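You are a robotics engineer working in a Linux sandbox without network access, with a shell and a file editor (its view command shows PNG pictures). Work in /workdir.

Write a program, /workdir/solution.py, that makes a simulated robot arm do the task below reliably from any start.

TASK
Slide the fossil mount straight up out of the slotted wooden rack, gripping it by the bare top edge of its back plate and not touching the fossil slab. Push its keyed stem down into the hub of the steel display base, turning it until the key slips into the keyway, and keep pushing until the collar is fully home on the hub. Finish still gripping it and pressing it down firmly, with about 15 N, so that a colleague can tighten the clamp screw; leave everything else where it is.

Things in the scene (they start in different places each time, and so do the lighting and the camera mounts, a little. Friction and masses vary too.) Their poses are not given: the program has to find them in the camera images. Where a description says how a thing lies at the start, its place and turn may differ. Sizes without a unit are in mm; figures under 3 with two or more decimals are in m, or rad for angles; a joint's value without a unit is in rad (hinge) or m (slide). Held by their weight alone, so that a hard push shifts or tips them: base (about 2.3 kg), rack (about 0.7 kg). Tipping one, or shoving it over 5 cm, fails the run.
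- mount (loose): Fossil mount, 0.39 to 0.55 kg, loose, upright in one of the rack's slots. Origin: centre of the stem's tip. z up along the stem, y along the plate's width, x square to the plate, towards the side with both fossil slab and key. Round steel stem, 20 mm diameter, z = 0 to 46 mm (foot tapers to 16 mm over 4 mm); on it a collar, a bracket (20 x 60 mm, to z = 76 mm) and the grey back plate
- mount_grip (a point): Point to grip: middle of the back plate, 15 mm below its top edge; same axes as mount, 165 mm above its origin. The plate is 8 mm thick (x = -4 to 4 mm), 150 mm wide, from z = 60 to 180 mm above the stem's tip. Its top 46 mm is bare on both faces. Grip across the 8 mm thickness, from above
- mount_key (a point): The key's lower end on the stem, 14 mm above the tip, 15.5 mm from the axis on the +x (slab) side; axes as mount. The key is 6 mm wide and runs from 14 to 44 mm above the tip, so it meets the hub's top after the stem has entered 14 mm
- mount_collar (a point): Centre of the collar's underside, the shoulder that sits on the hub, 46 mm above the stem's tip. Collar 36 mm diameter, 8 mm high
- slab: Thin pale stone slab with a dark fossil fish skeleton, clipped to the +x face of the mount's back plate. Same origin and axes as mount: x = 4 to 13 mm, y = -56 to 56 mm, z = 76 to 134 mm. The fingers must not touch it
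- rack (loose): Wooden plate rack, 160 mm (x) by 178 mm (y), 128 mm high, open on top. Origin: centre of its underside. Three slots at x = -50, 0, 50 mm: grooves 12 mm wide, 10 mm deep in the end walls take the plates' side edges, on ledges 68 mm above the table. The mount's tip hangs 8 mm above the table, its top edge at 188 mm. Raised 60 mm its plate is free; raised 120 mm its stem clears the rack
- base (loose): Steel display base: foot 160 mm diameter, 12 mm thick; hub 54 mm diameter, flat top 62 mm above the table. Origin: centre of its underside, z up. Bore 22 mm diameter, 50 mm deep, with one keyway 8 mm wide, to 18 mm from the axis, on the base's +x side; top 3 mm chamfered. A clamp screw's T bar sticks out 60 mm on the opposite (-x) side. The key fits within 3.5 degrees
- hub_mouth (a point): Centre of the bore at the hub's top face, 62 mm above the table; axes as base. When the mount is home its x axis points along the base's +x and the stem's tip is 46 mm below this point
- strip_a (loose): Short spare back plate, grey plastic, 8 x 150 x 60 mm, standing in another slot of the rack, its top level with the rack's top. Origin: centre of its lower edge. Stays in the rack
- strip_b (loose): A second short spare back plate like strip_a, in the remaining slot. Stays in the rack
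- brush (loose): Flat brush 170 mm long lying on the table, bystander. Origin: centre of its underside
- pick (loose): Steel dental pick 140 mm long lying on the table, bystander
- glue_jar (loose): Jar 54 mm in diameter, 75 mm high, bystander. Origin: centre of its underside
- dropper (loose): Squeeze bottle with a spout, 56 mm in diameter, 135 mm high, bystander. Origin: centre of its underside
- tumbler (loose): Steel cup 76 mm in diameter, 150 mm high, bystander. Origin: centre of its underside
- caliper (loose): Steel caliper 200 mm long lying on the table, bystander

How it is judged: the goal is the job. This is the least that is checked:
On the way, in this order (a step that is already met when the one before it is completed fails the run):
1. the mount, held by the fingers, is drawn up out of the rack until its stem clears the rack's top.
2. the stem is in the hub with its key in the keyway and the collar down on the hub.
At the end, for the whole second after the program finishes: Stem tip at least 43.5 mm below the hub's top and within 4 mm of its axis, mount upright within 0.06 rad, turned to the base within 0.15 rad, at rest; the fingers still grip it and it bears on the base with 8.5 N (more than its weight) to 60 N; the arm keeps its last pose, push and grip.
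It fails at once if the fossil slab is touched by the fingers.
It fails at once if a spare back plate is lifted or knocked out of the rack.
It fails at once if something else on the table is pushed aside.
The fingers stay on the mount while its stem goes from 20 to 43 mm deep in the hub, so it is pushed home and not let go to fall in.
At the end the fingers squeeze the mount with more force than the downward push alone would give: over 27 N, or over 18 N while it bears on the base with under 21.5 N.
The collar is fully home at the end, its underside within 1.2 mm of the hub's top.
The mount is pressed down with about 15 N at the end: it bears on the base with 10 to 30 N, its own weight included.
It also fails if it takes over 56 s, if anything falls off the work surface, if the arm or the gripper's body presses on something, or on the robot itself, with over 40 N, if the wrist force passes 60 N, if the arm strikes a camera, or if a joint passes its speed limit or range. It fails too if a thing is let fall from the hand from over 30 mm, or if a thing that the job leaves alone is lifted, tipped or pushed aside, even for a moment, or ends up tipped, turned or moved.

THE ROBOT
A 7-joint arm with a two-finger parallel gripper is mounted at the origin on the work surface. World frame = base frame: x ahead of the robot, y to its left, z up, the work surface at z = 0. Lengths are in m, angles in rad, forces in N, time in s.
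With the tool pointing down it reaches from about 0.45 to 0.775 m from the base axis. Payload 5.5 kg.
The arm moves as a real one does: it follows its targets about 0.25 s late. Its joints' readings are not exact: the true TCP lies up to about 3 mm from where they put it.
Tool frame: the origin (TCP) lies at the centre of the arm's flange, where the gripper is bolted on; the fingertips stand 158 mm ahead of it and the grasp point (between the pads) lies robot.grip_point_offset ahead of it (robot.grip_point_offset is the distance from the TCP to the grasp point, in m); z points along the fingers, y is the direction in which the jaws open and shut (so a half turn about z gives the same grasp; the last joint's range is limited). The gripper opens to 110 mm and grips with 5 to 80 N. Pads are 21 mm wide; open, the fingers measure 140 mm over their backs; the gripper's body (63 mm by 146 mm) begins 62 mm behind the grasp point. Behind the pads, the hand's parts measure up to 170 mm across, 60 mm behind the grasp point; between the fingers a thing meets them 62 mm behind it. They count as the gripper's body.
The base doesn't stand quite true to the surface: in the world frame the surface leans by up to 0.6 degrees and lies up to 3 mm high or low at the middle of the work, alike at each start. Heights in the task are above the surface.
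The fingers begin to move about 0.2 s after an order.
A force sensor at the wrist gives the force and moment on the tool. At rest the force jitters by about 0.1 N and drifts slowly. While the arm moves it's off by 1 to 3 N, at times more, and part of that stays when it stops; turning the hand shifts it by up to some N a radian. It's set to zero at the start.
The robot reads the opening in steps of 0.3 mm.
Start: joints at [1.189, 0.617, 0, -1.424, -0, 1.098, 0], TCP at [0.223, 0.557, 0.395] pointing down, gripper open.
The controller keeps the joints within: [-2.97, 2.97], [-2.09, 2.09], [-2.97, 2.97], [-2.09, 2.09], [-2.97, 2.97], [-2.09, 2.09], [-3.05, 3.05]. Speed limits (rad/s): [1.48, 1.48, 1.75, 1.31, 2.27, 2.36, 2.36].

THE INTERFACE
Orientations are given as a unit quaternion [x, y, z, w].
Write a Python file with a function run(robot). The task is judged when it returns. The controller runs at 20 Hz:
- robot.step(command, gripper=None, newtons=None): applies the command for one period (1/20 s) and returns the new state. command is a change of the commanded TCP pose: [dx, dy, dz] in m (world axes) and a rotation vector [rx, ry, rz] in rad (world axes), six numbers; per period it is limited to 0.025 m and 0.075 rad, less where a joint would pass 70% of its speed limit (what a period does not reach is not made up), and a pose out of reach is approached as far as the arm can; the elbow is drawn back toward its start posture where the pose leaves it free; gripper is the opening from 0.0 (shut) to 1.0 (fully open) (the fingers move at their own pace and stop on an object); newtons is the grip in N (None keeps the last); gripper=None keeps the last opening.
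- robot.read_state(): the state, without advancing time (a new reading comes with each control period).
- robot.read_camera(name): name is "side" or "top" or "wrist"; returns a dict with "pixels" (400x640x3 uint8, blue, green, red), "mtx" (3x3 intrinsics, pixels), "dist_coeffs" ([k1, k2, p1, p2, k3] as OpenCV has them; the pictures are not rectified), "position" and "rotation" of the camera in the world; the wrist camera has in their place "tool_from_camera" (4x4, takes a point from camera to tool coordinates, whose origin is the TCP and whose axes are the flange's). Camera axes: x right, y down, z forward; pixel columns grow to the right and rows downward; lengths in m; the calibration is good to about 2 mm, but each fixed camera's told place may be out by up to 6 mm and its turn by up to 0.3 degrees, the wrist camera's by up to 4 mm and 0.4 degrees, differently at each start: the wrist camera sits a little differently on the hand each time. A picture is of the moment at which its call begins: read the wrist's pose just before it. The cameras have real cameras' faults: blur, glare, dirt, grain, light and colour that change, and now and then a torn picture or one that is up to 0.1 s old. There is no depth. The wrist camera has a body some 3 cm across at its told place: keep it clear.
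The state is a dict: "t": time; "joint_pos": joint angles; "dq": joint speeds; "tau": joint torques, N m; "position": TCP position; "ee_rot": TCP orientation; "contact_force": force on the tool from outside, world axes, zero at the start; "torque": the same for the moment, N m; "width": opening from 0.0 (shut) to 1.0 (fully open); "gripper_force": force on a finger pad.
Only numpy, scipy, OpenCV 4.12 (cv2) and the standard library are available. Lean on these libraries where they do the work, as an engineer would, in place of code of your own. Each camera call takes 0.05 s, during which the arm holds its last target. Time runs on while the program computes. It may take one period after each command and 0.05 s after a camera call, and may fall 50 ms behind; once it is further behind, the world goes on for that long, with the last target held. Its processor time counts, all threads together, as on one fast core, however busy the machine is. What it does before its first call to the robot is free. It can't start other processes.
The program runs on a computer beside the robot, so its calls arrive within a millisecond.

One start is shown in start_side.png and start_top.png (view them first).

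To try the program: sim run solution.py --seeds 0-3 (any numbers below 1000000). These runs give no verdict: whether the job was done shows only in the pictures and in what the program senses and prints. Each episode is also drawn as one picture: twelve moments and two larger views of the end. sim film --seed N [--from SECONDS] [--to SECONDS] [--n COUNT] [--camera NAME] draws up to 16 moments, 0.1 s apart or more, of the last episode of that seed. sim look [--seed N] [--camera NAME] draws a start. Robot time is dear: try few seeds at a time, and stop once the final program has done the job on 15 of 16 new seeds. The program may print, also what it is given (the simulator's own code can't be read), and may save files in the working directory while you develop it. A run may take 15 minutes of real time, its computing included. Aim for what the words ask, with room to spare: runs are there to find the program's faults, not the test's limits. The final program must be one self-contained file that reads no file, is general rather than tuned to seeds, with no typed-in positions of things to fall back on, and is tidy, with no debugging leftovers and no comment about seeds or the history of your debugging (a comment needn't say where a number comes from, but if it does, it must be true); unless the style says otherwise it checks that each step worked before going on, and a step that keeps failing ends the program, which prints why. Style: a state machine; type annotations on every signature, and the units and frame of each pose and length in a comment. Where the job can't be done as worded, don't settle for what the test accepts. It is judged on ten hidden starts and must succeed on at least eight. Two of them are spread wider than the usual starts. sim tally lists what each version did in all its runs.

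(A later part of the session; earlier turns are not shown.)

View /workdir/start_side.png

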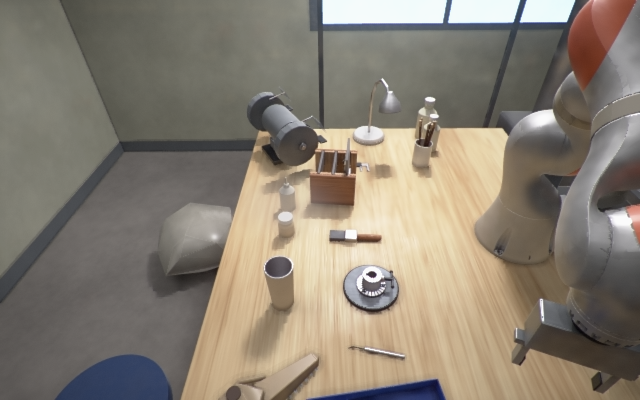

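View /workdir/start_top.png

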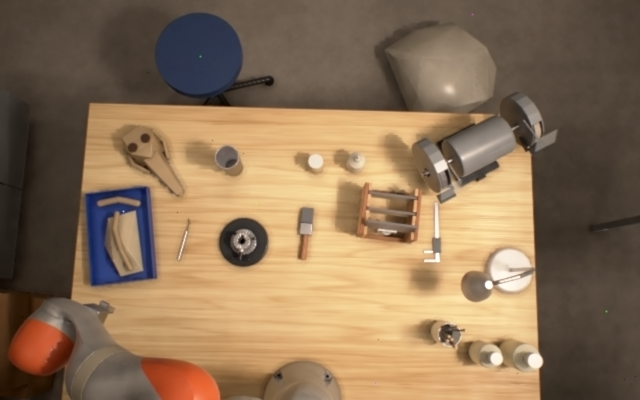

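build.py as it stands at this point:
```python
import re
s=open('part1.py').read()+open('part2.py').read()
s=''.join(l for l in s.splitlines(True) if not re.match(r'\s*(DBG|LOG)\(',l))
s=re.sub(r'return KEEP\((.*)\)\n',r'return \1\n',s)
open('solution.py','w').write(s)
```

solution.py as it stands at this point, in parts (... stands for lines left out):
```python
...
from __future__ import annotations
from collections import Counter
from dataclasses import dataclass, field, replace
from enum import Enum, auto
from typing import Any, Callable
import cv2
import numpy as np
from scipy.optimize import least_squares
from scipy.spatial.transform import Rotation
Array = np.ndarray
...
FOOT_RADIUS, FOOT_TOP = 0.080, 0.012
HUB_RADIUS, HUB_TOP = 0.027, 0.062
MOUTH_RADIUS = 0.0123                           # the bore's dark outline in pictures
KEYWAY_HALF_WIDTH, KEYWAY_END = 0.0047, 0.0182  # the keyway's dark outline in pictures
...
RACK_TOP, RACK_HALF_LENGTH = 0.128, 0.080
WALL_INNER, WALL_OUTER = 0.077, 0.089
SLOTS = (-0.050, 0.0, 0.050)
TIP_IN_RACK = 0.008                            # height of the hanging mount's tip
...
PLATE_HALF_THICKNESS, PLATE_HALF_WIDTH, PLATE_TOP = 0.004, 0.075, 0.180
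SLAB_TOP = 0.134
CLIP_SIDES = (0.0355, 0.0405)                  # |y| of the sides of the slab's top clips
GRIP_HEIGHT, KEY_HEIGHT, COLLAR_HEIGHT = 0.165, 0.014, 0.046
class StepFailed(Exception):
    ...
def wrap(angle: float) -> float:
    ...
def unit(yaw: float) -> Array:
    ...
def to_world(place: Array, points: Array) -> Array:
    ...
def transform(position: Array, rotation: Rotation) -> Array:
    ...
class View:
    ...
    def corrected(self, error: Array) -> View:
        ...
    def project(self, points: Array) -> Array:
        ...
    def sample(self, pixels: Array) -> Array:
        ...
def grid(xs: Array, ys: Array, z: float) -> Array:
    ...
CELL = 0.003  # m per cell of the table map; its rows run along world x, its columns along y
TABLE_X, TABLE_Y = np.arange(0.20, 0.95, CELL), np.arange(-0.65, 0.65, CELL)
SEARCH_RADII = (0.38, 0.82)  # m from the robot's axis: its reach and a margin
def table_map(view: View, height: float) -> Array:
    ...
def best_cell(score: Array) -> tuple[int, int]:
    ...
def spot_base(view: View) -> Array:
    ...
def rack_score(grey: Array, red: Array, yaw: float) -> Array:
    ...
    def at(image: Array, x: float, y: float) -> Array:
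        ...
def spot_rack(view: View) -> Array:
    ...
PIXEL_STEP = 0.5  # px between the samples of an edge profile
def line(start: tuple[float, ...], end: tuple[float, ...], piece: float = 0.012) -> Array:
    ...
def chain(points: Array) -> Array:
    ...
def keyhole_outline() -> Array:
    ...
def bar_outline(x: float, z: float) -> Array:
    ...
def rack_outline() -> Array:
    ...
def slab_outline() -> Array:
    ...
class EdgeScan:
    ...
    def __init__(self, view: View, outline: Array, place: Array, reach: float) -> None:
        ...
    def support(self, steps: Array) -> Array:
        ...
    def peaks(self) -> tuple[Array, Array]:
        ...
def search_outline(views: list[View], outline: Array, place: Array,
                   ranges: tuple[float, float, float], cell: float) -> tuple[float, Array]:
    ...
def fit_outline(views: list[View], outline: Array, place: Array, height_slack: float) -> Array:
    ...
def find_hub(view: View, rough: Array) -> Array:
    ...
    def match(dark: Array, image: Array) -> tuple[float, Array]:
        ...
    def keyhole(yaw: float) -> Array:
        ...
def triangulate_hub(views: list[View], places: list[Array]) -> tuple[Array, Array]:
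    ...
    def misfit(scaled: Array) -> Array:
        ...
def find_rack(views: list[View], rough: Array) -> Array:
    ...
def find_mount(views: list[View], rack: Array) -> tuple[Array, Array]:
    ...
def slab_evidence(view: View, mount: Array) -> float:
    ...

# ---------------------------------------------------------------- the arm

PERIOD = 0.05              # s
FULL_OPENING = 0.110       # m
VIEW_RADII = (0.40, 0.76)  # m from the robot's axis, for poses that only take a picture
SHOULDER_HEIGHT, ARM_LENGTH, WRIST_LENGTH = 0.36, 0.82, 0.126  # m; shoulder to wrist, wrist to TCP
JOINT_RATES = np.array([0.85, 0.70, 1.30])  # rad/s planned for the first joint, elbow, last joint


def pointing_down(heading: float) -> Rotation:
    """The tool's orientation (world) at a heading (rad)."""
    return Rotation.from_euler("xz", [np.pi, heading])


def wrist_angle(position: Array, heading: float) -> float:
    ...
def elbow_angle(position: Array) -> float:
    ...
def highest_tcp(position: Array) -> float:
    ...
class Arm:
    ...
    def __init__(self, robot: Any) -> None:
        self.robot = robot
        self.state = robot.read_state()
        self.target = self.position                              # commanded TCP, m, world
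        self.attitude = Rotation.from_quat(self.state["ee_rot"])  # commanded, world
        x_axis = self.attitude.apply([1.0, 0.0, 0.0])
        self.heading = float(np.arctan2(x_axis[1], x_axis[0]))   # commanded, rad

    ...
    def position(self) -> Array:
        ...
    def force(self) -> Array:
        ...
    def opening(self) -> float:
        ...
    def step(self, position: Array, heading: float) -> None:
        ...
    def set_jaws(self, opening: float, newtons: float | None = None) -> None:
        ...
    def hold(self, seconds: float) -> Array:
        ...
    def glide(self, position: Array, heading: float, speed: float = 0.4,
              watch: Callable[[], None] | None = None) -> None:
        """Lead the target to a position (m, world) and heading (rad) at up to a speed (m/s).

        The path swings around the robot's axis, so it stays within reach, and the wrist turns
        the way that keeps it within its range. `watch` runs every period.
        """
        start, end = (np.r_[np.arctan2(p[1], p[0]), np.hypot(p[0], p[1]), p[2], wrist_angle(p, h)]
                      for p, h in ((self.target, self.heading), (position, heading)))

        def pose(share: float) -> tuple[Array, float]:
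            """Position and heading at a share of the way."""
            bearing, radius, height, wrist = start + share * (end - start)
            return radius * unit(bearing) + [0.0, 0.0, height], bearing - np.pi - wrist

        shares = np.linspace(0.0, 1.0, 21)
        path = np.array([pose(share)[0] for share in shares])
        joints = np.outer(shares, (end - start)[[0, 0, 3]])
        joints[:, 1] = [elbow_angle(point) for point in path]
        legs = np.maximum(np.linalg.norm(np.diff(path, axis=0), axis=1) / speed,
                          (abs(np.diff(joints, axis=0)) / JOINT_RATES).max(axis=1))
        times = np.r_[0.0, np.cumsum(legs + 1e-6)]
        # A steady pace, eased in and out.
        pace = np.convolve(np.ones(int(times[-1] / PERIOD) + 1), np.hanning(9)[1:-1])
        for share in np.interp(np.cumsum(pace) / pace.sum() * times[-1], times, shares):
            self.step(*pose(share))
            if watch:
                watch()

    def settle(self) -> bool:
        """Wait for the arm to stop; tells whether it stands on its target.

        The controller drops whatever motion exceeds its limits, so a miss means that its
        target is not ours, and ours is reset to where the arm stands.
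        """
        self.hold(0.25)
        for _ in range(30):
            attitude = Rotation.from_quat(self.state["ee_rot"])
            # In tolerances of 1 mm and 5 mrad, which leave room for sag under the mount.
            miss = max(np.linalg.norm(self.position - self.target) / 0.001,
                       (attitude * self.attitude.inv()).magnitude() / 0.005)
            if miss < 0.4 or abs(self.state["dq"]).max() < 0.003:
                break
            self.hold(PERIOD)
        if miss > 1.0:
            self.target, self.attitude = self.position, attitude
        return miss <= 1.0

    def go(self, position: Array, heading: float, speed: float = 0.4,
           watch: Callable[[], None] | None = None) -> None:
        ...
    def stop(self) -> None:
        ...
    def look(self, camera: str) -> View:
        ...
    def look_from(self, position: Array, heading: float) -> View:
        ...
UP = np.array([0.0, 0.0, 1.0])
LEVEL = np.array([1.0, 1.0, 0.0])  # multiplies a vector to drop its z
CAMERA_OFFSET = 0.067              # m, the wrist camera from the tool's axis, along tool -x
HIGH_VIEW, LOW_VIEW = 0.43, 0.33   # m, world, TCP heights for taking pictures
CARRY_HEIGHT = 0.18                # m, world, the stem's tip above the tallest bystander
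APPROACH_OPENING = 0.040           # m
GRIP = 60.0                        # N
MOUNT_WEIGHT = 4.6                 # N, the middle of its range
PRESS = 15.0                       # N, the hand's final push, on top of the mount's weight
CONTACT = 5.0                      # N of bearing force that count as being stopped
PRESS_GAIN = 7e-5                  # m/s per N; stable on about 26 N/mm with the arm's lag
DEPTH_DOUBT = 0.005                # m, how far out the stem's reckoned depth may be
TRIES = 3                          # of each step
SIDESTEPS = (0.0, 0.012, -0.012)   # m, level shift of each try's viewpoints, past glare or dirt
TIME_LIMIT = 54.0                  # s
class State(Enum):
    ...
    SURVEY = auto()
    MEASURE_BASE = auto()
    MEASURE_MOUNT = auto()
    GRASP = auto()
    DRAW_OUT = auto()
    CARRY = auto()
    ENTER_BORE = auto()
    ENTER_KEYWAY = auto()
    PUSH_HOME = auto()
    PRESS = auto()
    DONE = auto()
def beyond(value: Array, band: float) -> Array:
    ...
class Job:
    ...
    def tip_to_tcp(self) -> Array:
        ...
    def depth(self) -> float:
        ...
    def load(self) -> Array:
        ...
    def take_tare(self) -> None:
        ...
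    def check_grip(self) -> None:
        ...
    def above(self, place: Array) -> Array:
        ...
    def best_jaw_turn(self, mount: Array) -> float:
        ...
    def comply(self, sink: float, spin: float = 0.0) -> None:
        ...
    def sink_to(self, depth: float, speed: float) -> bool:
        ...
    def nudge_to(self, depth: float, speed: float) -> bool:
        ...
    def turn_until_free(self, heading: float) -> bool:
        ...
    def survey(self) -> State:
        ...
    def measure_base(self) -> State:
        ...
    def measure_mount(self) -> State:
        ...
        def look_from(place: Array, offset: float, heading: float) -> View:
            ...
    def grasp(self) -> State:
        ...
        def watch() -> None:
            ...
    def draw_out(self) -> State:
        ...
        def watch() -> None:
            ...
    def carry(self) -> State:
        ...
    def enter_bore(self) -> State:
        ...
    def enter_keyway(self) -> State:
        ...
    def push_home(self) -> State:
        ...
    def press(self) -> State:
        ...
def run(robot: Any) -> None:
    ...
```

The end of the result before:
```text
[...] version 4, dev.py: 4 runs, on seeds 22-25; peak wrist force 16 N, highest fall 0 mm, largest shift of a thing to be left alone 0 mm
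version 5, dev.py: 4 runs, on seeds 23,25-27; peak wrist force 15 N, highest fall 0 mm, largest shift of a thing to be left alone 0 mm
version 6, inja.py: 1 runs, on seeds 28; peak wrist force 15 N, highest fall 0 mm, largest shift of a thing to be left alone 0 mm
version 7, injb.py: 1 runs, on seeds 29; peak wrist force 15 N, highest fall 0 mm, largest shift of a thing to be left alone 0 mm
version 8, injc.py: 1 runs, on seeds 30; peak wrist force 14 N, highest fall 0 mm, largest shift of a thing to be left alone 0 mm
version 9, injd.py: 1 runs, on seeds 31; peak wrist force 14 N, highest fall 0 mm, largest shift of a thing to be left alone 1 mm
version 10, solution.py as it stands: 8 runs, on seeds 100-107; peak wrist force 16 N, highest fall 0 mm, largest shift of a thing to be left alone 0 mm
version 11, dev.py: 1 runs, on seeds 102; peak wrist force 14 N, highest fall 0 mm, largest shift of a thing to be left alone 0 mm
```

```bash
cd /workdir; python3 - <<'E'
import pickle,numpy as np
from scipy.spatial.transform import Rotation as R
np.set_printoptions(precision=2,suppress=True,linewidth=170)
L,V=pickle.load(open('d/r_1799216448775.pkl','rb'))
for r in L[(L[:,0]>5)&(L[:,0]<21)][::5]:
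    m=(R.from_quat(r[16:20])*R.from_euler('xz',[np.pi,r[4]]).inv()).as_rotvec()
    print('%.2f'%r[0],r[1:4]*1000,'%.1f'%np.degrees(r[4]),(r[5:8]-r[1:4])*1000,np.degrees(m))
E
```

```text
5.03 [ 549.51 -158.79  330.  ] -175.3 [-0.02  0.    0.03] [-0.   0.   0.7]
5.28 [ 549.51 -158.79  330.  ] -189.0 [-0.01 -0.02 -0.  ] [ 0.    0.   11.32]
5.53 [ 549.51 -158.79  330.  ] -207.0 [-0.02 -0.02 -0.09] [ 0.01  0.01 16.14]
5.78 [ 549.51 -158.79  330.  ] -225.0 [-0.03 -0.01 -0.12] [ 0.01  0.02 16.92]
6.03 [ 549.51 -158.79  330.  ] -243.0 [-0.03 -0.01 -0.11] [ 0.01  0.02 17.03]
6.28 [ 549.51 -158.79  330.  ] -260.3 [-0.02 -0.01 -0.09] [ 0.01  0.01 16.34]
6.53 [ 549.51 -158.79  330.  ] -264.6 [-0.    0.01 -0.05] [0.   0.01 5.73]
6.78 [ 549.51 -158.79  330.  ] -264.6 [-0.01  0.   -0.03] [0.   0.   0.91]
7.03 [ 549.51 -158.79  330.  ] -264.6 [-0.01 -0.01 -0.03] [0.   0.01 0.13]
7.43 [ 549.51 -158.79  349.97] -264.6 [ -0.03   0.02 -18.87] [0.01 0.01 0.  ]
7.68 [ 549.51 -158.79  420.45] -264.6 [  0.54   0.05 -57.03] [0.05 0.03 0.03]
7.93 [ 550.07 -154.89  430.  ] -263.6 [  0.18  -3.91 -16.69] [ 0.03 -0.04 -0.95]
8.18 [555.39 -79.63 430.  ] -244.4 [ -3.63 -62.81  -2.61] [  0.01   0.   -15.97]
8.43 [546.76  19.18 430.  ] -218.6 [  8.58 -88.73  -0.65] [  0.03   0.05 -25.18]
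8.68 [520.27 114.75 430.  ] -192.2 [ 25.42 -89.65  -0.36] [  0.03   0.07 -30.9 ]
8.93 [482.25 193.91 430.  ] -168.1 [ 36.18 -74.28  -0.25] [  0.02   0.06 -33.51]
9.18 [476.36 203.65 430.  ] -165.0 [ 11.11 -18.73  -0.07] [  0.02   0.04 -19.57]
9.43 [476.36 203.65 430.  ] -165.0 [ 1.71 -2.77 -0.01] [  0.01   0.01 -14.86]
9.68 [476.36 203.65 430.  ] -165.0 [ 0.23 -0.38 -0.01] [ -0.     0.   -14.13]
9.93 [476.36 203.65 430.  ] -165.0 [ 0.03 -0.05 -0.01] [ -0.     0.   -14.03]
10.18 [476.36 203.65 430.  ] -165.0 [ 0.   -0.01 -0.01] [ -0.     0.   -14.02]
10.43 [476.36 203.65 430.  ] -165.0 [ 0.   -0.   -0.01] [ -0.     0.   -14.02]
10.68 [476.36 203.65 430.  ] -165.0 [-0.   -0.   -0.01] [ -0.     0.   -14.02]
11.08 [477.98 203.65 429.99] -165.0 [-1.6  -0.03  0.  ] [ -0.    -0.   -13.77]
11.33 [498.95 203.47 430.  ] -165.0 [-16.3    0.2    0.05] [ -0.     0.   -10.65]
11.58 [500.52 203.43 430.  ] -165.0 [-4.22  0.13  0.01] [ 0.    0.   -9.86]
11.83 [500.52 203.43 430.  ] -165.0 [-0.62  0.01 -0.  ] [ 0.    0.   -9.74]
12.08 [500.52 203.43 430.  ] -165.0 [-0.08  0.01  0.  ] [-0.    0.   -9.72]
12.33 [500.52 203.43 430.  ] -165.0 [-0.   -0.    0.01] [ 0.   -0.   -9.72]
12.58 [500.52 203.43 430.  ] -165.0 [0.   0.   0.01] [ 0.   -0.   -9.72]
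12.83 [500.52 203.43 430.  ] -165.0 [0. 0. 0.] [ 0.   -0.   -9.72]
13.08 [500.52 203.43 430.  ] -165.0 [0.   0.   0.01] [ 0.   -0.   -9.72]
13.48 [499.35 203.13 430.  ] -167.0 [ 1.14  0.29 -0.  ] [-0.    0.   -6.74]
13.73 [490.25 200.8  430.  ] -182.8 [ 7.43  1.91 -0.05] [-0.    0.    6.91]
13.98 [479.99 198.1  430.  ] -200.7 [ 9.36  2.52 -0.05] [-0.02  0.01 10.89]
14.23 [469.75 195.36 430.  ] -218.5 [ 9.64  2.67 -0.05] [-0.02  0.01 11.51]
14.48 [459.53 192.56 430.  ] -236.3 [ 9.66  2.72 -0.02] [-0.02  0.   11.59]
14.73 [450.5  190.04 430.  ] -252.1 [ 8.52  2.44 -0.01] [-0.02  0.    9.62]
14.98 [449.33 189.71 430.  ] -254.1 [2.28 0.69 0.04] [-0.01 -0.   -1.27]
15.23 [449.33 189.71 430.  ] -254.1 [0.34 0.11 0.01] [-0.    0.   -4.68]
15.48 [449.33 189.71 430.  ] -254.1 [0.05 0.02 0.  ] [ 0.    0.   -5.21]
15.73 [449.33 189.71 430.  ] -254.1 [ 0.  0. -0.] [ 0.    0.   -5.28]
15.98 [449.33 189.71 430.  ] -254.1 [ 0. -0. -0.] [-0.    0.   -5.29]
16.23 [449.33 189.71 430.  ] -254.1 [-0.  0. -0.] [-0.    0.   -5.29]
16.48 [449.33 189.71 430.  ] -254.1 [-0.  0. -0.] [-0.    0.   -5.29]
16.93 [451.6  190.39 427.02] -254.1 [-2.25 -0.67  2.96] [ 0.    0.   -5.05]
17.18 [493.13 202.21 372.83] -254.1 [-33.91  -9.51  44.94] [ 0.01 -0.03 -1.94]
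17.43 [506.99 205.96 354.82] -254.1 [-14.9   -3.88  20.71] [-0.03  0.   -1.14]
17.68 [506.99 205.96 354.82] -254.1 [-2.37 -0.61  3.31] [-0.01  0.01 -1.01]
17.93 [506.99 205.96 354.82] -254.1 [-0.33 -0.09  0.45] [-0.  0. -1.]
18.18 [506.99 205.96 354.82] -254.1 [-0.04 -0.02  0.06] [-0.  0. -1.]
18.43 [506.99 205.96 354.82] -254.1 [-0.   -0.01  0.01] [-0.  0. -1.]
18.68 [506.99 205.96 354.82] -254.1 [-0.   -0.01  0.  ] [ 0.  0. -1.]
18.93 [506.99 205.96 354.82] -254.1 [-0. -0. -0.] [-0.    0.   -0.99]
19.18 [506.99 205.97 354.82] -254.1 [ 0.   -0.01 -0.  ] [ 0.  0. -1.]
19.43 [506.99 205.96 354.82] -254.1 [ 0. -0.  0.] [ 0.   -0.   -0.31]
19.68 [506.99 205.96 354.82] -254.1 [ 0.   -0.01 -0.  ] [ 0.   -0.   -0.05]
19.93 [506.99 205.96 354.82] -254.1 [ 0. -0. -0.] [ 0.    0.   -0.01]
20.18 [506.99 205.96 350.03] -254.1 [ 0.01 -0.    4.33] [ 0. -0. -0.]
20.43 [506.99 205.96 338.35] -254.1 [0.03 0.   9.9 ] [ 0.   -0.01  0.  ]
20.68 [506.99 205.96 326.58] -254.1 [ 0.04  0.01 10.96] [-0. -0.  0.]
20.93 [506.99 205.96 316.17] -254.1 [0.04 0.01 9.8 ] [-0. -0. -0.]
```

```bash
cd /workdir; python3 - <<'E'
s=open('part2.py').read()
def r(a,b):
    global s
    assert a in s,a
    s=s.replace(a,b)
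r('''JOINT_RATES = np.array([0.85, 0.70, 1.30])  # rad/s planned for the first joint, elbow, last joint
''','''TURN_RATES = np.array([0.85, 0.70, 1.30, 1.35])  # rad/s: first joint, elbow, last joint, heading
''')
r('''        path = np.array([pose(share)[0] for share in shares])
        joints = np.outer(shares, (end - start)[[0, 0, 3]])
        joints[:, 1] = [elbow_angle(point) for point in path]
''','''        path, headings = map(np.array, zip(*map(pose, shares)))
        bearings, _, _, wrists = np.outer(end - start, shares)
        angles = np.column_stack([bearings, [elbow_angle(p) for p in path], wrists, headings])
''')
r("(abs(np.diff(joints, axis=0)) / JOINT_RATES)","(abs(np.diff(angles, axis=0)) / TURN_RATES)")
r('''        self.target = self.position                              # commanded TCP, m, world
        self.attitude = Rotation.from_quat(self.state["ee_rot"])  # commanded, world
        x_axis = self.attitude.apply([1.0, 0.0, 0.0])
        self.heading = float(np.arctan2(x_axis[1], x_axis[0]))   # commanded, rad
''','''        self.adopt_pose()

    def adopt_pose(self) -> None:
        """Take the measured pose as the commanded one."""
        self.target = self.position                               # commanded TCP, m, world
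        self.attitude = Rotation.from_quat(self.state["ee_rot"])  # commanded, world
        x_axis = self.attitude.apply([1.0, 0.0, 0.0])
        self.heading = float(np.arctan2(x_axis[1], x_axis[0]))    # commanded, rad
''')
r("            self.target, self.attitude = self.position, attitude\n","            self.adopt_pose()\n")
open('part2.py','w').write(s)
E
python3 build.py; awk 'length>100' solution.py; sim run solution.py --seeds 102 | grep -v drawn; sim run solution.py --seeds 200-207 | grep -vE "drawn|printed"
```

```bash
cd /workdir; sed -n '395,900p' solution.py
```

```text
seed 102: ran (39.73 s, 0.23 s of it while the program computed)
  peaks (forces smoothed over 0.04 s; joint_speed as a share of its limit): {'wrist_N': 14.43, 'joint_speed': 0.5}
  printed:
    Done: the stem is 47.0 mm deep and the mount bears on the base with 19.2 N, its weight included.
1 run
seed 200: ran (40.98 s, 0.53 s of it while the program computed)
  peaks (forces smoothed over 0.04 s; joint_speed as a share of its limit): {'wrist_N': 14.5, 'joint_speed': 0.5}
    Done: the stem is 46.9 mm deep and the mount bears on the base with 19.0 N, its weight included.
seed 201: ran (39.2 s, 0.5 s of it while the program computed)
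  peaks (forces smoothed over 0.04 s; joint_speed as a share of its limit): {'wrist_N': 14.31, 'joint_speed': 0.52}
    Done: the stem is 46.8 mm deep and the mount bears on the base with 19.0 N, its weight included.
seed 202: ran (41.63 s, 0.43 s of it while the program computed)
  peaks (forces smoothed over 0.04 s; joint_speed as a share of its limit): {'wrist_N': 15.52, 'joint_speed': 0.52}
    Done: the stem is 46.3 mm deep and the mount bears on the base with 19.2 N, its weight included.
seed 203: ran (39.98 s, 0.43 s of it while the program computed)
  peaks (forces smoothed over 0.04 s; joint_speed as a share of its limit): {'wrist_N': 13.92, 'joint_speed': 0.51}
    Done: the stem is 47.6 mm deep and the mount bears on the base with 18.7 N, its weight included.
seed 204: ran (40.83 s, 0.38 s of it while the program computed)
  peaks (forces smoothed over 0.04 s; joint_speed as a share of its limit): {'wrist_N': 14.92, 'joint_speed': 0.5}
    Done: the stem is 46.4 mm deep and the mount bears on the base with 19.1 N, its weight included.
seed 205: ran (39.73 s, 0.28 s of it while the program computed)
  peaks (forces smoothed over 0.04 s; joint_speed as a share of its limit): {'wrist_N': 13.39, 'joint_speed': 0.53}
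    Done: the stem is 47.1 mm deep and the mount bears on the base with 19.1 N, its weight included.
seed 206: ran (39.23 s, 0.18 s of it while the program computed)
  peaks (forces smoothed over 0.04 s; joint_speed as a share of its limit): {'wrist_N': 15.52, 'joint_speed': 0.51}
    Done: the stem is 46.1 mm deep and the mount bears on the base with 19.2 N, its weight included.
seed 207: ran (42.64 s, 0.24 s of it while the program computed)
  peaks (forces smoothed over 0.04 s; joint_speed as a share of its limit): {'wrist_N': 15.84, 'joint_speed': 0.52}
    Done: the stem is 48.4 mm deep and the mount bears on the base with 19.1 N, its weight included.
8 run
```

```text
def slab_evidence(view: View, mount: Array) -> float:
    """Edge evidence, 0 to 1, for a slab on the +x face of a mount, in a view from that side."""
    return search_outline([view], slab_outline(), mount, (0.0035, 0.002, 0.0), 0.0005)[0]


# ---------------------------------------------------------------- the arm

PERIOD = 0.05              # s
FULL_OPENING = 0.110       # m
VIEW_RADII = (0.40, 0.76)  # m from the robot's axis, for poses that only take a picture
SHOULDER_HEIGHT, ARM_LENGTH, WRIST_LENGTH = 0.36, 0.82, 0.126  # m; shoulder to wrist, wrist to TCP
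TURN_RATES = np.array([0.85, 0.70, 1.30, 1.35])  # rad/s: first joint, elbow, last joint, heading


def pointing_down(heading: float) -> Rotation:
    """The tool's orientation (world) at a heading (rad)."""
    return Rotation.from_euler("xz", [np.pi, heading])


def wrist_angle(position: Array, heading: float) -> float:
    """About where the last joint stands (rad) with the TCP at a position (m, world)."""
    return wrap(np.arctan2(position[1], position[0]) - np.pi - heading)


def elbow_angle(position: Array) -> float:
    """About how far the elbow is bent (rad) with the TCP at a position (m, world)."""
    span = np.linalg.norm(position + [0.0, 0.0, WRIST_LENGTH - SHOULDER_HEIGHT])
    return 2 * np.arccos(min(span / ARM_LENGTH, 0.995))


def highest_tcp(position: Array) -> float:
    """The greatest TCP height (m, world) above a position that leaves the elbow bent."""
    rise = np.sqrt(max((0.99 * ARM_LENGTH) ** 2 - position[:2] @ position[:2], 0.0))
    return SHOULDER_HEIGHT + rise - WRIST_LENGTH


class Arm:
    """Absolute, tool-down motion on top of the robot's relative commands."""

    def __init__(self, robot: Any) -> None:
        self.robot = robot
        self.state = robot.read_state()
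        self.adopt_pose()

    def adopt_pose(self) -> None:
        """Take the measured pose as the commanded one."""
        self.target = self.position                               # commanded TCP, m, world
        self.attitude = Rotation.from_quat(self.state["ee_rot"])  # commanded, world
        x_axis = self.attitude.apply([1.0, 0.0, 0.0])
        self.heading = float(np.arctan2(x_axis[1], x_axis[0]))    # commanded, rad

    @property
    def position(self) -> Array:
        """The measured TCP (m, world)."""
        return np.array(self.state["position"])

    @property
    def force(self) -> Array:
        """The wrist force (N, world)."""
        return np.array(self.state["contact_force"])

    @property
    def opening(self) -> float:
        """The gap between the pads (m)."""
        return self.state["width"] * FULL_OPENING

    def step(self, position: Array, heading: float) -> None:
        """Command a TCP position (m, world) and a heading (rad) for one period."""
        attitude = pointing_down(heading)
        turn = (attitude * self.attitude.inv()).as_rotvec()
        self.state = self.robot.step(np.r_[position - self.target, turn])
        self.target, self.attitude, self.heading = np.array(position), attitude, heading

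    def set_jaws(self, opening: float, newtons: float | None = None) -> None:
        """Start the fingers towards an opening (m) with a grip (N)."""
        self.state = self.robot.step(np.zeros(6), gripper=opening / FULL_OPENING, newtons=newtons)

    def hold(self, seconds: float) -> Array:
        """Keep the target; returns the mean wrist force (N, world) meanwhile."""
        forces = []
        for _ in range(round(seconds / PERIOD)):
            self.step(self.target, self.heading)
            forces.append(self.force)
        return np.mean(forces, axis=0)

    def glide(self, position: Array, heading: float, speed: float = 0.4,
              watch: Callable[[], None] | None = None) -> None:
        """Lead the target to a position (m, world) and heading (rad) at up to a speed (m/s).

        The path swings around the robot's axis, so it stays within reach, and the wrist turns
        the way that keeps it within its range. `watch` runs every period.
        """
        start, end = (np.r_[np.arctan2(p[1], p[0]), np.hypot(p[0], p[1]), p[2], wrist_angle(p, h)]
                      for p, h in ((self.target, self.heading), (position, heading)))

        def pose(share: float) -> tuple[Array, float]:
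            """Position and heading at a share of the way."""
            bearing, radius, height, wrist = start + share * (end - start)
            return radius * unit(bearing) + [0.0, 0.0, height], bearing - np.pi - wrist

        shares = np.linspace(0.0, 1.0, 21)
        path, headings = map(np.array, zip(*map(pose, shares)))
        bearings, _, _, wrists = np.outer(end - start, shares)
        angles = np.column_stack([bearings, [elbow_angle(p) for p in path], wrists, headings])
        legs = np.maximum(np.linalg.norm(np.diff(path, axis=0), axis=1) / speed,
                          (abs(np.diff(angles, axis=0)) / TURN_RATES).max(axis=1))
        times = np.r_[0.0, np.cumsum(legs + 1e-6)]
        # A steady pace, eased in and out.
        pace = np.convolve(np.ones(int(times[-1] / PERIOD) + 1), np.hanning(9)[1:-1])
        for share in np.interp(np.cumsum(pace) / pace.sum() * times[-1], times, shares):
            self.step(*pose(share))
            if watch:
                watch()

    def settle(self) -> bool:
        """Wait for the arm to stop; tells whether it stands on its target.

        The controller drops whatever motion exceeds its limits, so a miss means that its
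        target is not ours, and ours is reset to where the arm stands.
        """
        self.hold(0.25)
        for _ in range(30):
            attitude = Rotation.from_quat(self.state["ee_rot"])
            # In tolerances of 1 mm and 5 mrad, which leave room for sag under the mount.
            miss = max(np.linalg.norm(self.position - self.target) / 0.001,
                       (attitude * self.attitude.inv()).magnitude() / 0.005)
            if miss < 0.4 or abs(self.state["dq"]).max() < 0.003:
                break
            self.hold(PERIOD)
        if miss > 1.0:
            self.adopt_pose()
        return miss <= 1.0

    def go(self, position: Array, heading: float, speed: float = 0.4,
           watch: Callable[[], None] | None = None) -> None:
        """Glide to a TCP position (m, world) and heading (rad) and come to rest there."""
        for _ in range(3):
            self.glide(position, heading, speed, watch)
            if self.settle():
                return
            speed = min(speed, 0.04)
        raise StepFailed(f"the arm does not reach {np.round(position, 3)}")

    def stop(self) -> None:
        """Take back the travel that the arm has not made yet."""
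        self.step(self.position, self.heading)

    def look(self, camera: str) -> View:
        """The mean of three pictures from a camera; the arm must be at rest."""
        state = self.robot.read_state()
        shots = [self.robot.read_camera(camera) for _ in range(3)]
        shot = shots[0]
        if camera == "wrist":
            tool = transform(state["position"], Rotation.from_quat(state["ee_rot"]))
            pose = tool @ shot["tool_from_camera"]
        else:
            pose = transform(shot["position"], Rotation.from_quat(shot["rotation"]))
        pixels = sum(each["pixels"].astype(np.float32) for each in shots) / len(shots)
        return View(pixels, np.array(shot["mtx"]), np.array(shot["dist_coeffs"]), pose)

    def look_from(self, position: Array, heading: float) -> View:
        """A wrist picture from as near a TCP position (m, world) as is within easy reach."""
        radius = np.linalg.norm(position[:2])
        scale = np.clip(radius, *VIEW_RADII) / radius
        self.glide(position * [scale, scale, 1.0], heading)
        self.settle()
        return self.look("wrist")


# ---------------------------------------------------------------- the job

UP = np.array([0.0, 0.0, 1.0])
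LEVEL = np.array([1.0, 1.0, 0.0])  # multiplies a vector to drop its z
CAMERA_OFFSET = 0.067              # m, the wrist camera from the tool's axis, along tool -x
HIGH_VIEW, LOW_VIEW = 0.43, 0.33   # m, world, TCP heights for taking pictures
CARRY_HEIGHT = 0.18                # m, world, the stem's tip above the tallest bystander
APPROACH_OPENING = 0.040           # m
GRIP = 60.0                        # N
MOUNT_WEIGHT = 4.6                 # N, the middle of its range
PRESS = 15.0                       # N, the hand's final push, on top of the mount's weight
CONTACT = 5.0                      # N of bearing force that count as being stopped
PRESS_GAIN = 7e-5                  # m/s per N; stable on about 26 N/mm with the arm's lag
DEPTH_DOUBT = 0.005                # m, how far out the stem's reckoned depth may be
TRIES = 3                          # of each step
SIDESTEPS = (0.0, 0.012, -0.012)   # m, level shift of each try's viewpoints, past glare or dirt
TIME_LIMIT = 54.0                  # s


class State(Enum):
    """The steps of the job, in order."""
    SURVEY = auto()
    MEASURE_BASE = auto()
    MEASURE_MOUNT = auto()
    GRASP = auto()
    DRAW_OUT = auto()
    CARRY = auto()
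    ENTER_BORE = auto()
    ENTER_KEYWAY = auto()
    PUSH_HOME = auto()
    PRESS = auto()
    DONE = auto()


def beyond(value: Array, band: float) -> Array:
    """What is left of a value outside a dead band."""
    return value - np.clip(value, -band, band)


@dataclass
class Job:
    """The state machine: each step does its part, checks it and names the next state."""
    arm: Arm
    failures: Counter[State] = field(default_factory=Counter)
    base: Array = field(init=False)          # place
    rack: Array = field(init=False)          # place
    mount: Array = field(init=False)         # place, as it hangs in the rack
    camera_error: Array = field(init=False)  # see View.corrected
    jaw_turn: float = field(init=False)      # rad, the heading less the held mount's yaw
    tare: Array = field(init=False)          # N, world, wrist force when nothing else is touched
    twist_tare: float = field(init=False)    # N m, the same for the moment about world z

    # ---- what the steps sense and share

    @property
    def tip_to_tcp(self) -> Array:
        """From the held mount's tip to the TCP (m, world)."""
        return (GRIP_HEIGHT + self.arm.robot.grip_point_offset) * UP

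    @property
    def depth(self) -> float:
        """How far the held mount's tip is below the hub's top (m)."""
        return self.base[2] + HUB_TOP - (self.arm.position - self.tip_to_tcp)[2]

    @property
    def load(self) -> Array:
        """The contact force (N, world); over the hub, z is what the mount bears on it with."""
        return self.arm.force - self.tare

    def take_tare(self) -> None:
        """Note the wrist's readings at rest, clear of contact."""
        self.tare = self.arm.hold(0.2)
        self.twist_tare = self.arm.state["torque"][2]

    def check_grip(self) -> None:
        """Fail unless the pads squeeze something as thick as the plate."""
        if (abs(self.arm.opening - 2 * PLATE_HALF_THICKNESS) > 0.0015
                or self.arm.state["gripper_force"] < 0.7 * GRIP):
            raise StepFailed("the fingers do not hold the plate")

    def above(self, place: Array) -> Array:
        """The TCP position (m, world) at which the mount is carried over a place."""
        height = min(CARRY_HEIGHT + self.tip_to_tcp[2], highest_tcp(place))
        return place[:3] * LEVEL + height * UP

    def best_jaw_turn(self, mount: Array) -> float:
        """Of the two grasps of a mount at a place, the one that asks less of the wrist (rad)."""
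        return min(-np.pi / 2, np.pi / 2, key=lambda turn: max(
            abs(wrist_angle(place, place[3] + turn)) for place in (mount, self.base)))

    def comply(self, sink: float, spin: float = 0.0) -> None:
        """One period of sinking (m/s) and turning (rad/s) while yielding to side forces."""
        if self.arm.state["t"] > TIME_LIMIT:
            self.arm.stop()
            raise StepFailed("time is up")
        drift = np.clip(4e-4 * beyond(self.load * LEVEL, 1.0), -0.003, 0.003)
        self.arm.step(self.arm.target + (drift - sink * UP) * PERIOD,
                      self.arm.heading + spin * PERIOD)

    def sink_to(self, depth: float, speed: float) -> bool:
        """Lower the stem to a depth (m) at a speed (m/s); False if something stops it first."""
        while self.depth < depth:
            if self.load[2] > CONTACT:
                self.arm.stop()
                self.arm.hold(0.25)
                return False
            twist = beyond(self.arm.state["torque"][2] - self.twist_tare, 0.04)
            ease = np.clip(1.3 - np.linalg.norm(self.load[:2]) / 4, 0.2, 1.0)
            self.comply(speed * ease, np.clip(0.5 * twist, -0.06, 0.06))
        return True

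    def nudge_to(self, depth: float, speed: float) -> bool:
        """As sink_to, but carries on for as long as each push gains depth, as on a chamfer."""
        reached = -np.inf
        while not self.sink_to(depth, speed):
            if self.depth < reached + 0.0003:
                return False
            reached, speed = self.depth, min(speed, 0.003)
        return True

    def turn_until_free(self, heading: float) -> bool:
        """Turn to a heading (rad), pressing lightly; True as soon as the key drops in."""
        start = self.depth
        while abs(left := wrap(heading - self.arm.heading)) > 0.005:
            if self.depth > start + 0.0007:
                return True
            resting = self.load[2] > 2.0
            self.comply(PRESS_GAIN * (CONTACT - self.load[2]) if resting else 0.0015,
                        np.copysign(0.14, left) if resting else 0.0)
        return False

    # ---- the steps

    def survey(self) -> State:
        """Find the base and the rack roughly with the top camera."""
        view = self.arm.look("top")
        self.base, self.rack = spot_base(view), spot_rack(view)
        return State.MEASURE_BASE

    def measure_base(self) -> State:
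        """Look at the hub from three poses, which also calibrates the wrist camera."""
        arm, centre = self.arm, self.base[:3] * LEVEL
        outward = np.arctan2(centre[1], centre[0])
        aside = SIDESTEPS[self.failures[State.MEASURE_BASE]] * unit(outward + 1.0)
        views = [arm.look_from(centre + aside - CAMERA_OFFSET * unit(outward) + HIGH_VIEW * UP,
                               outward + np.pi)]
        places = [find_hub(views[0], self.base)]
        centre, yaw = places[0][:3] * LEVEL, places[0][3]
        along = min(yaw, yaw + np.pi, key=lambda h: abs(wrist_angle(centre, h)))
        across = min(yaw - np.pi / 2, yaw + np.pi / 2, key=lambda h: abs(wrist_angle(centre, h)))
        for heading in (along, across):
            views.append(arm.look_from(centre + aside + LOW_VIEW * UP, heading))
            places.append(find_hub(views[-1], places[0]))
        self.base, self.camera_error = triangulate_hub(views, places)
        arm.glide(arm.target * LEVEL + HIGH_VIEW * UP, arm.heading)
        return State.MEASURE_MOUNT

    def measure_mount(self) -> State:
        """Find the mount's slot, then look at both its faces to see which bears the slab."""
        normal, facing = unit(self.rack[3]), self.rack[3] + np.pi
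        aside = SIDESTEPS[self.failures[State.MEASURE_MOUNT]] * unit(self.rack[3] + 1.0)

        def look_from(place: Array, offset: float, heading: float) -> View:
            """A calibrated wrist view, the TCP offset (m) from a place along the rack's x."""
            position = place[:3] * LEVEL + offset * normal + aside + HIGH_VIEW * UP
            return self.arm.look_from(position, heading).corrected(self.camera_error)

        views = [look_from(self.rack, -0.04, facing)]
        rack = find_rack(views, self.rack)
        centred, _ = find_mount(views, rack)
        views.append(look_from(centred, 0.06 - CAMERA_OFFSET, facing))
        views.append(look_from(centred, -0.06, centred[3] + self.best_jaw_turn(centred)))
        rack = fit_outline(views, rack_outline(), rack, 0.003)
        centred, top = find_mount(views, rack)

        half_turn = np.array([0.0, 0.0, 0.0, np.pi])
        lead = slab_evidence(views[1], centred) - slab_evidence(views[2], centred + half_turn)
        if abs(lead) < 0.06:
            raise StepFailed("cannot tell which face of the mount bears the slab")
        # The jaws will stand the plate upright, so they aim at the middle of its grooves.
        normal = unit(rack[3])
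        self.mount = np.r_[top[:3] + normal * (normal @ (centred - top)[:3]), centred[3]]
        if lead < 0:
            self.mount += half_turn
        self.jaw_turn = self.best_jaw_turn(self.mount)
        return State.GRASP

    def grasp(self) -> State:
        """Straddle the plate's bare top edge and close on it gently."""
        arm, heading = self.arm, self.mount[3] + self.jaw_turn
        grip = self.mount[:3] + self.tip_to_tcp  # TCP, m, world

        def watch() -> None:
            """Fail if a finger lands on something."""
            if self.load[2] > 8.0:
                arm.stop()
                raise StepFailed("a finger landed on something")

        arm.set_jaws(APPROACH_OPENING, GRIP)
        arm.go(grip + 0.04 * UP, heading)
        self.take_tare()
        try:
            arm.go(grip, heading, 0.05, watch)
            for opening in np.linspace(0.022, 0.0, 14):
                arm.set_jaws(opening)
            arm.hold(0.4)
            self.check_grip()
        except StepFailed:
            arm.set_jaws(APPROACH_OPENING)
            arm.hold(0.5)
            arm.glide(arm.target * LEVEL + HIGH_VIEW * UP, arm.heading, 0.1)
            arm.set_jaws(FULL_OPENING)
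            raise
        return State.DRAW_OUT

    def draw_out(self) -> State:
        """Slide the mount straight up, yielding to the grooves, until its stem is clear."""
        arm = self.arm
        # TCP heights (m, world) before and after the lift.
        seated, highest = self.mount[2] + self.tip_to_tcp[2], self.above(self.mount)[2]
        if highest < seated + RACK_TOP - TIP_IN_RACK + 0.005:
            raise StepFailed("the rack is too far away to lift the mount clear of it")

        def watch() -> None:
            """Fail, and take the pull off, before the rack would be lifted too."""
            if self.load[2] < -(MOUNT_WEIGHT + 4.5):
                arm.step(np.r_[arm.target[:2], max(arm.position[2] - 0.002, seated)], arm.heading)
                arm.hold(0.4)
                raise StepFailed("the mount sticks in the rack")

        for _ in range(6):
            self.comply(0.0)
        speed = 0.0  # m/s
        while arm.target[2] < seated + 0.065:  # m, until the plate has left its grooves
            speed = min(speed + 0.1 * PERIOD, 0.04)
            self.comply(-speed)
            watch()
        arm.go(arm.target * LEVEL + highest * UP, arm.heading, 0.1)
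        self.check_grip()
        weight = (self.tare - arm.hold(0.1))[2]
        if not 1.5 < weight < 9.0:
            raise StepFailed(f"the hand carries {weight:.1f} N, which is not the mount alone")
        return State.CARRY

    def carry(self) -> State:
        """Bring the stem over the bore, its key in line with the keyway."""
        arm, heading = self.arm, self.base[3] + self.jaw_turn
        arm.glide(self.above(self.base), heading, 0.3)
        arm.hold(0.2)
        arm.go(self.base[:3] + (HUB_TOP + 0.007) * UP + self.tip_to_tcp, heading, 0.15)
        self.check_grip()
        self.take_tare()
        return State.ENTER_BORE

    def enter_bore(self) -> State:
        """Lower the tip into the bore; if it lands on the hub's face, try spots around."""
        arm = self.arm
        around = [0.005 * unit(angle) for angle in np.radians(range(0, 360, 60))]  # m, world
        for offset in around:
            if self.nudge_to(KEY_HEIGHT - DEPTH_DOUBT, 0.005):
                return State.ENTER_KEYWAY
            clear = arm.position[2] + max(self.depth, 0.0) + 0.002  # TCP height, m, world
            arm.step(arm.target * LEVEL + clear * UP, arm.heading)
            arm.hold(0.2)
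            arm.step((self.base[:3] + offset) * LEVEL + clear * UP, arm.heading)
            arm.hold(0.3)
        raise StepFailed("the stem does not find the bore")

    def enter_keyway(self) -> State:
        """Push on; while the key rests on the hub, turn it to and fro until it slips in."""
        aligned = self.base[3] + self.jaw_turn
        turns = [0.14, -0.14, 0.30, -0.30]  # rad
        while not self.nudge_to(KEY_HEIGHT + 2 * DEPTH_DOUBT, 0.005):
            while turns and not self.turn_until_free(aligned + turns[0]):
                turns.pop(0)
            if not turns:
                raise StepFailed("the key does not find the keyway")
        return State.PUSH_HOME

    def push_home(self) -> State:
        """Push on until the collar lands on the hub."""
        self.nudge_to(COLLAR_HEIGHT - DEPTH_DOUBT, 0.009)
        if self.sink_to(COLLAR_HEIGHT + DEPTH_DOUBT + 0.002, 0.0025):
            self.arm.stop()
            raise StepFailed("the collar meets no hub")
        if self.depth < COLLAR_HEIGHT - DEPTH_DOUBT:
            raise StepFailed("the stem jams short of home")
        return State.PRESS

    def press(self) -> State:
        """Build up the final push and see that it stays when the arm holds still."""
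        wanted, steady = PRESS + MOUNT_WEIGHT, 0
        while steady < 8:
            error = wanted - self.load[2]
            steady = steady + 1 if abs(error) < 1.0 else 0
            self.comply(PRESS_GAIN * error)
            if self.depth > COLLAR_HEIGHT + DEPTH_DOUBT + 0.003:
                self.arm.stop()
                raise StepFailed("the plate slips in the fingers")
        bearing = (self.arm.hold(0.6) - self.tare)[2]
        self.check_grip()
        if abs(bearing - wanted) > 2.5:
            raise StepFailed(f"the push does not stay: the mount bears with {bearing:.1f} N")
        print(f"Done: the stem is {1000 * self.depth:.1f} mm deep and the mount bears on the "
              f"base with {bearing:.1f} N, its weight included.")
        return State.DONE


def run(robot: Any) -> None:
    """Run the state machine until the job is done or a step keeps failing."""
    job, state = Job(Arm(robot)), State.SURVEY
    steps = {State.SURVEY: job.survey, State.MEASURE_BASE: job.measure_base,
             State.MEASURE_MOUNT: job.measure_mount, State.GRASP: job.grasp,
             State.DRAW_OUT: job.draw_out, State.CARRY: job.carry,
             State.ENTER_BORE: job.enter_bore, State.ENTER_KEYWAY: job.enter_keyway,
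             State.PUSH_HOME: job.push_home, State.PRESS: job.press}
    while state is not State.DONE:
        try:
            state = steps[state]()
        except StepFailed as failure:
            job.failures[state] += 1
            print(f"{state.name} failed: {failure}.")
            if job.failures[state] >= TRIES or job.arm.state["t"] > TIME_LIMIT:
                print("Giving up.")
                return
            if state is State.GRASP:
                state = State.MEASURE_MOUNT
```

```bash
cd /workdir; sim run solution.py --seeds 208-215 | grep -vE "drawn|printed"; sim tally | tail -2; python3 - <<'E'
import cv2,glob,numpy as np,re
ims=[]
for s in range(200,216):
    im=cv2.imread(sorted(glob.glob(f'pics/film_*_{s}.png'))[-1])
    w=im[790:990,200:400]; t=cv2.resize(im[800:1050,700:1100],(320,200))
    ims.append(np.hstack([w,t]))
cv2.imwrite('m.png',np.vstack([np.hstack(ims[i:i+4]) for i in range(0,16,4)]))
E
sim film --seed 207 --from 34 --to 42.6 --n 4 --camera side
```

View /workdir/m.png

```text
seed 208: ran (38.84 s, 0.19 s of it while the program computed)
  peaks (forces smoothed over 0.04 s; joint_speed as a share of its limit): {'wrist_N': 14.13, 'joint_speed': 0.51}
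    Done: the stem is 46.6 mm deep and the mount bears on the base with 19.0 N, its weight included.
seed 209: ran (39.08 s, 0.33 s of it while the program computed)
  peaks (forces smoothed over 0.04 s; joint_speed as a share of its limit): {'wrist_N': 14.36, 'joint_speed': 0.5}
    Done: the stem is 47.3 mm deep and the mount bears on the base with 19.0 N, its weight included.
seed 210: ran (40.63 s, 0.28 s of it while the program computed)
  peaks (forces smoothed over 0.04 s; joint_speed as a share of its limit): {'wrist_N': 15.4, 'joint_speed': 0.53}
    Done: the stem is 47.6 mm deep and the mount bears on the base with 19.1 N, its weight included.
seed 211: ran (39.57 s, 0.27 s of it while the program computed)
  peaks (forces smoothed over 0.04 s; joint_speed as a share of its limit): {'wrist_N': 15.32, 'joint_speed': 0.49}
    Done: the stem is 47.2 mm deep and the mount bears on the base with 18.9 N, its weight included.
seed 212: ran (40.0 s, 0.4 s of it while the program computed)
  peaks (forces smoothed over 0.04 s; joint_speed as a share of its limit): {'wrist_N': 14.6, 'joint_speed': 0.52}
    Done: the stem is 47.1 mm deep and the mount bears on the base with 19.2 N, its weight included.
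seed 213: ran (39.87 s, 0.22 s of it while the program computed)
  peaks (forces smoothed over 0.04 s; joint_speed as a share of its limit): {'wrist_N': 15.24, 'joint_speed': 0.51}
    Done: the stem is 47.8 mm deep and the mount bears on the base with 19.2 N, its weight included.
seed 214: ran (40.61 s, 0.21 s of it while the program computed)
  peaks (forces smoothed over 0.04 s; joint_speed as a share of its limit): {'wrist_N': 14.49, 'joint_speed': 0.51}
    Done: the stem is 47.0 mm deep and the mount bears on the base with 19.0 N, its weight included.
seed 215: ran (41.1 s, 0.25 s of it while the program computed)
  peaks (forces smoothed over 0.04 s; joint_speed as a share of its limit): {'wrist_N': 14.35, 'joint_speed': 0.52}
    Done: the stem is 45.7 mm deep and the mount bears on the base with 19.1 N, its weight included.
8 run
version 11, dev.py: 1 runs, on seeds 102; peak wrist force 14 N, highest fall 0 mm, largest shift of a thing to be left alone 0 mm
version 12, solution.py as it stands: 17 runs, on seeds 102,200-215; peak wrist force 16 N, highest fall 0 mm, largest shift of a thing to be left alone 0 mm
picture: /workdir/pics/part_0_207.png
```

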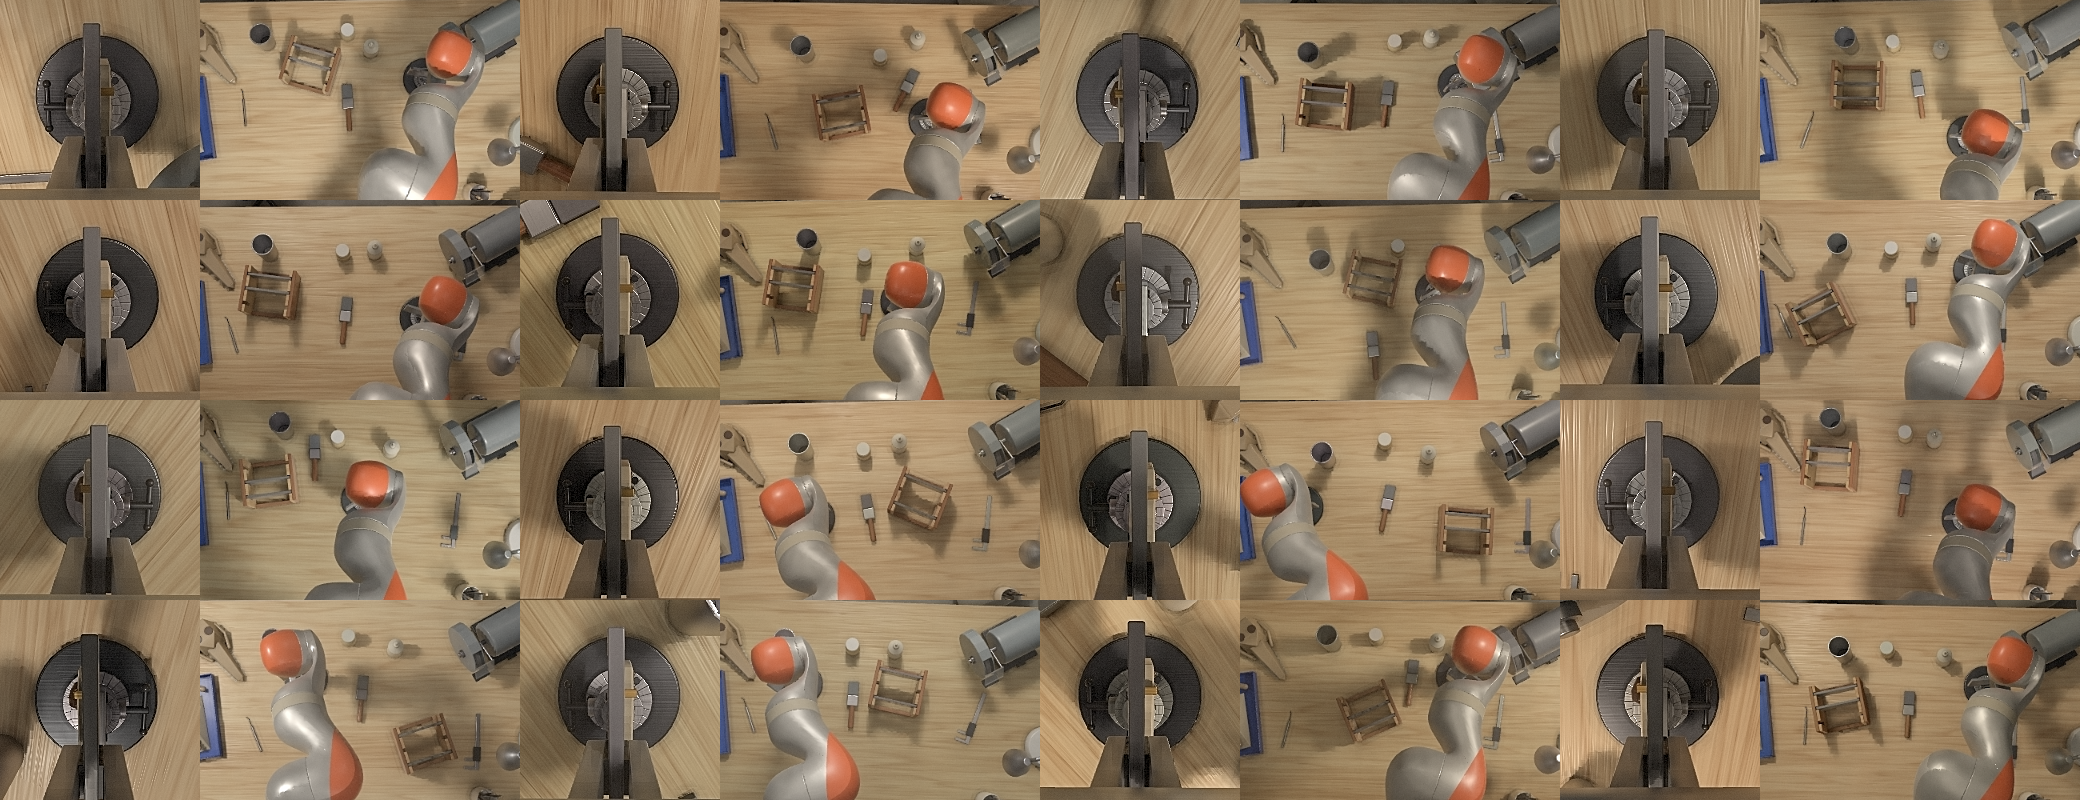

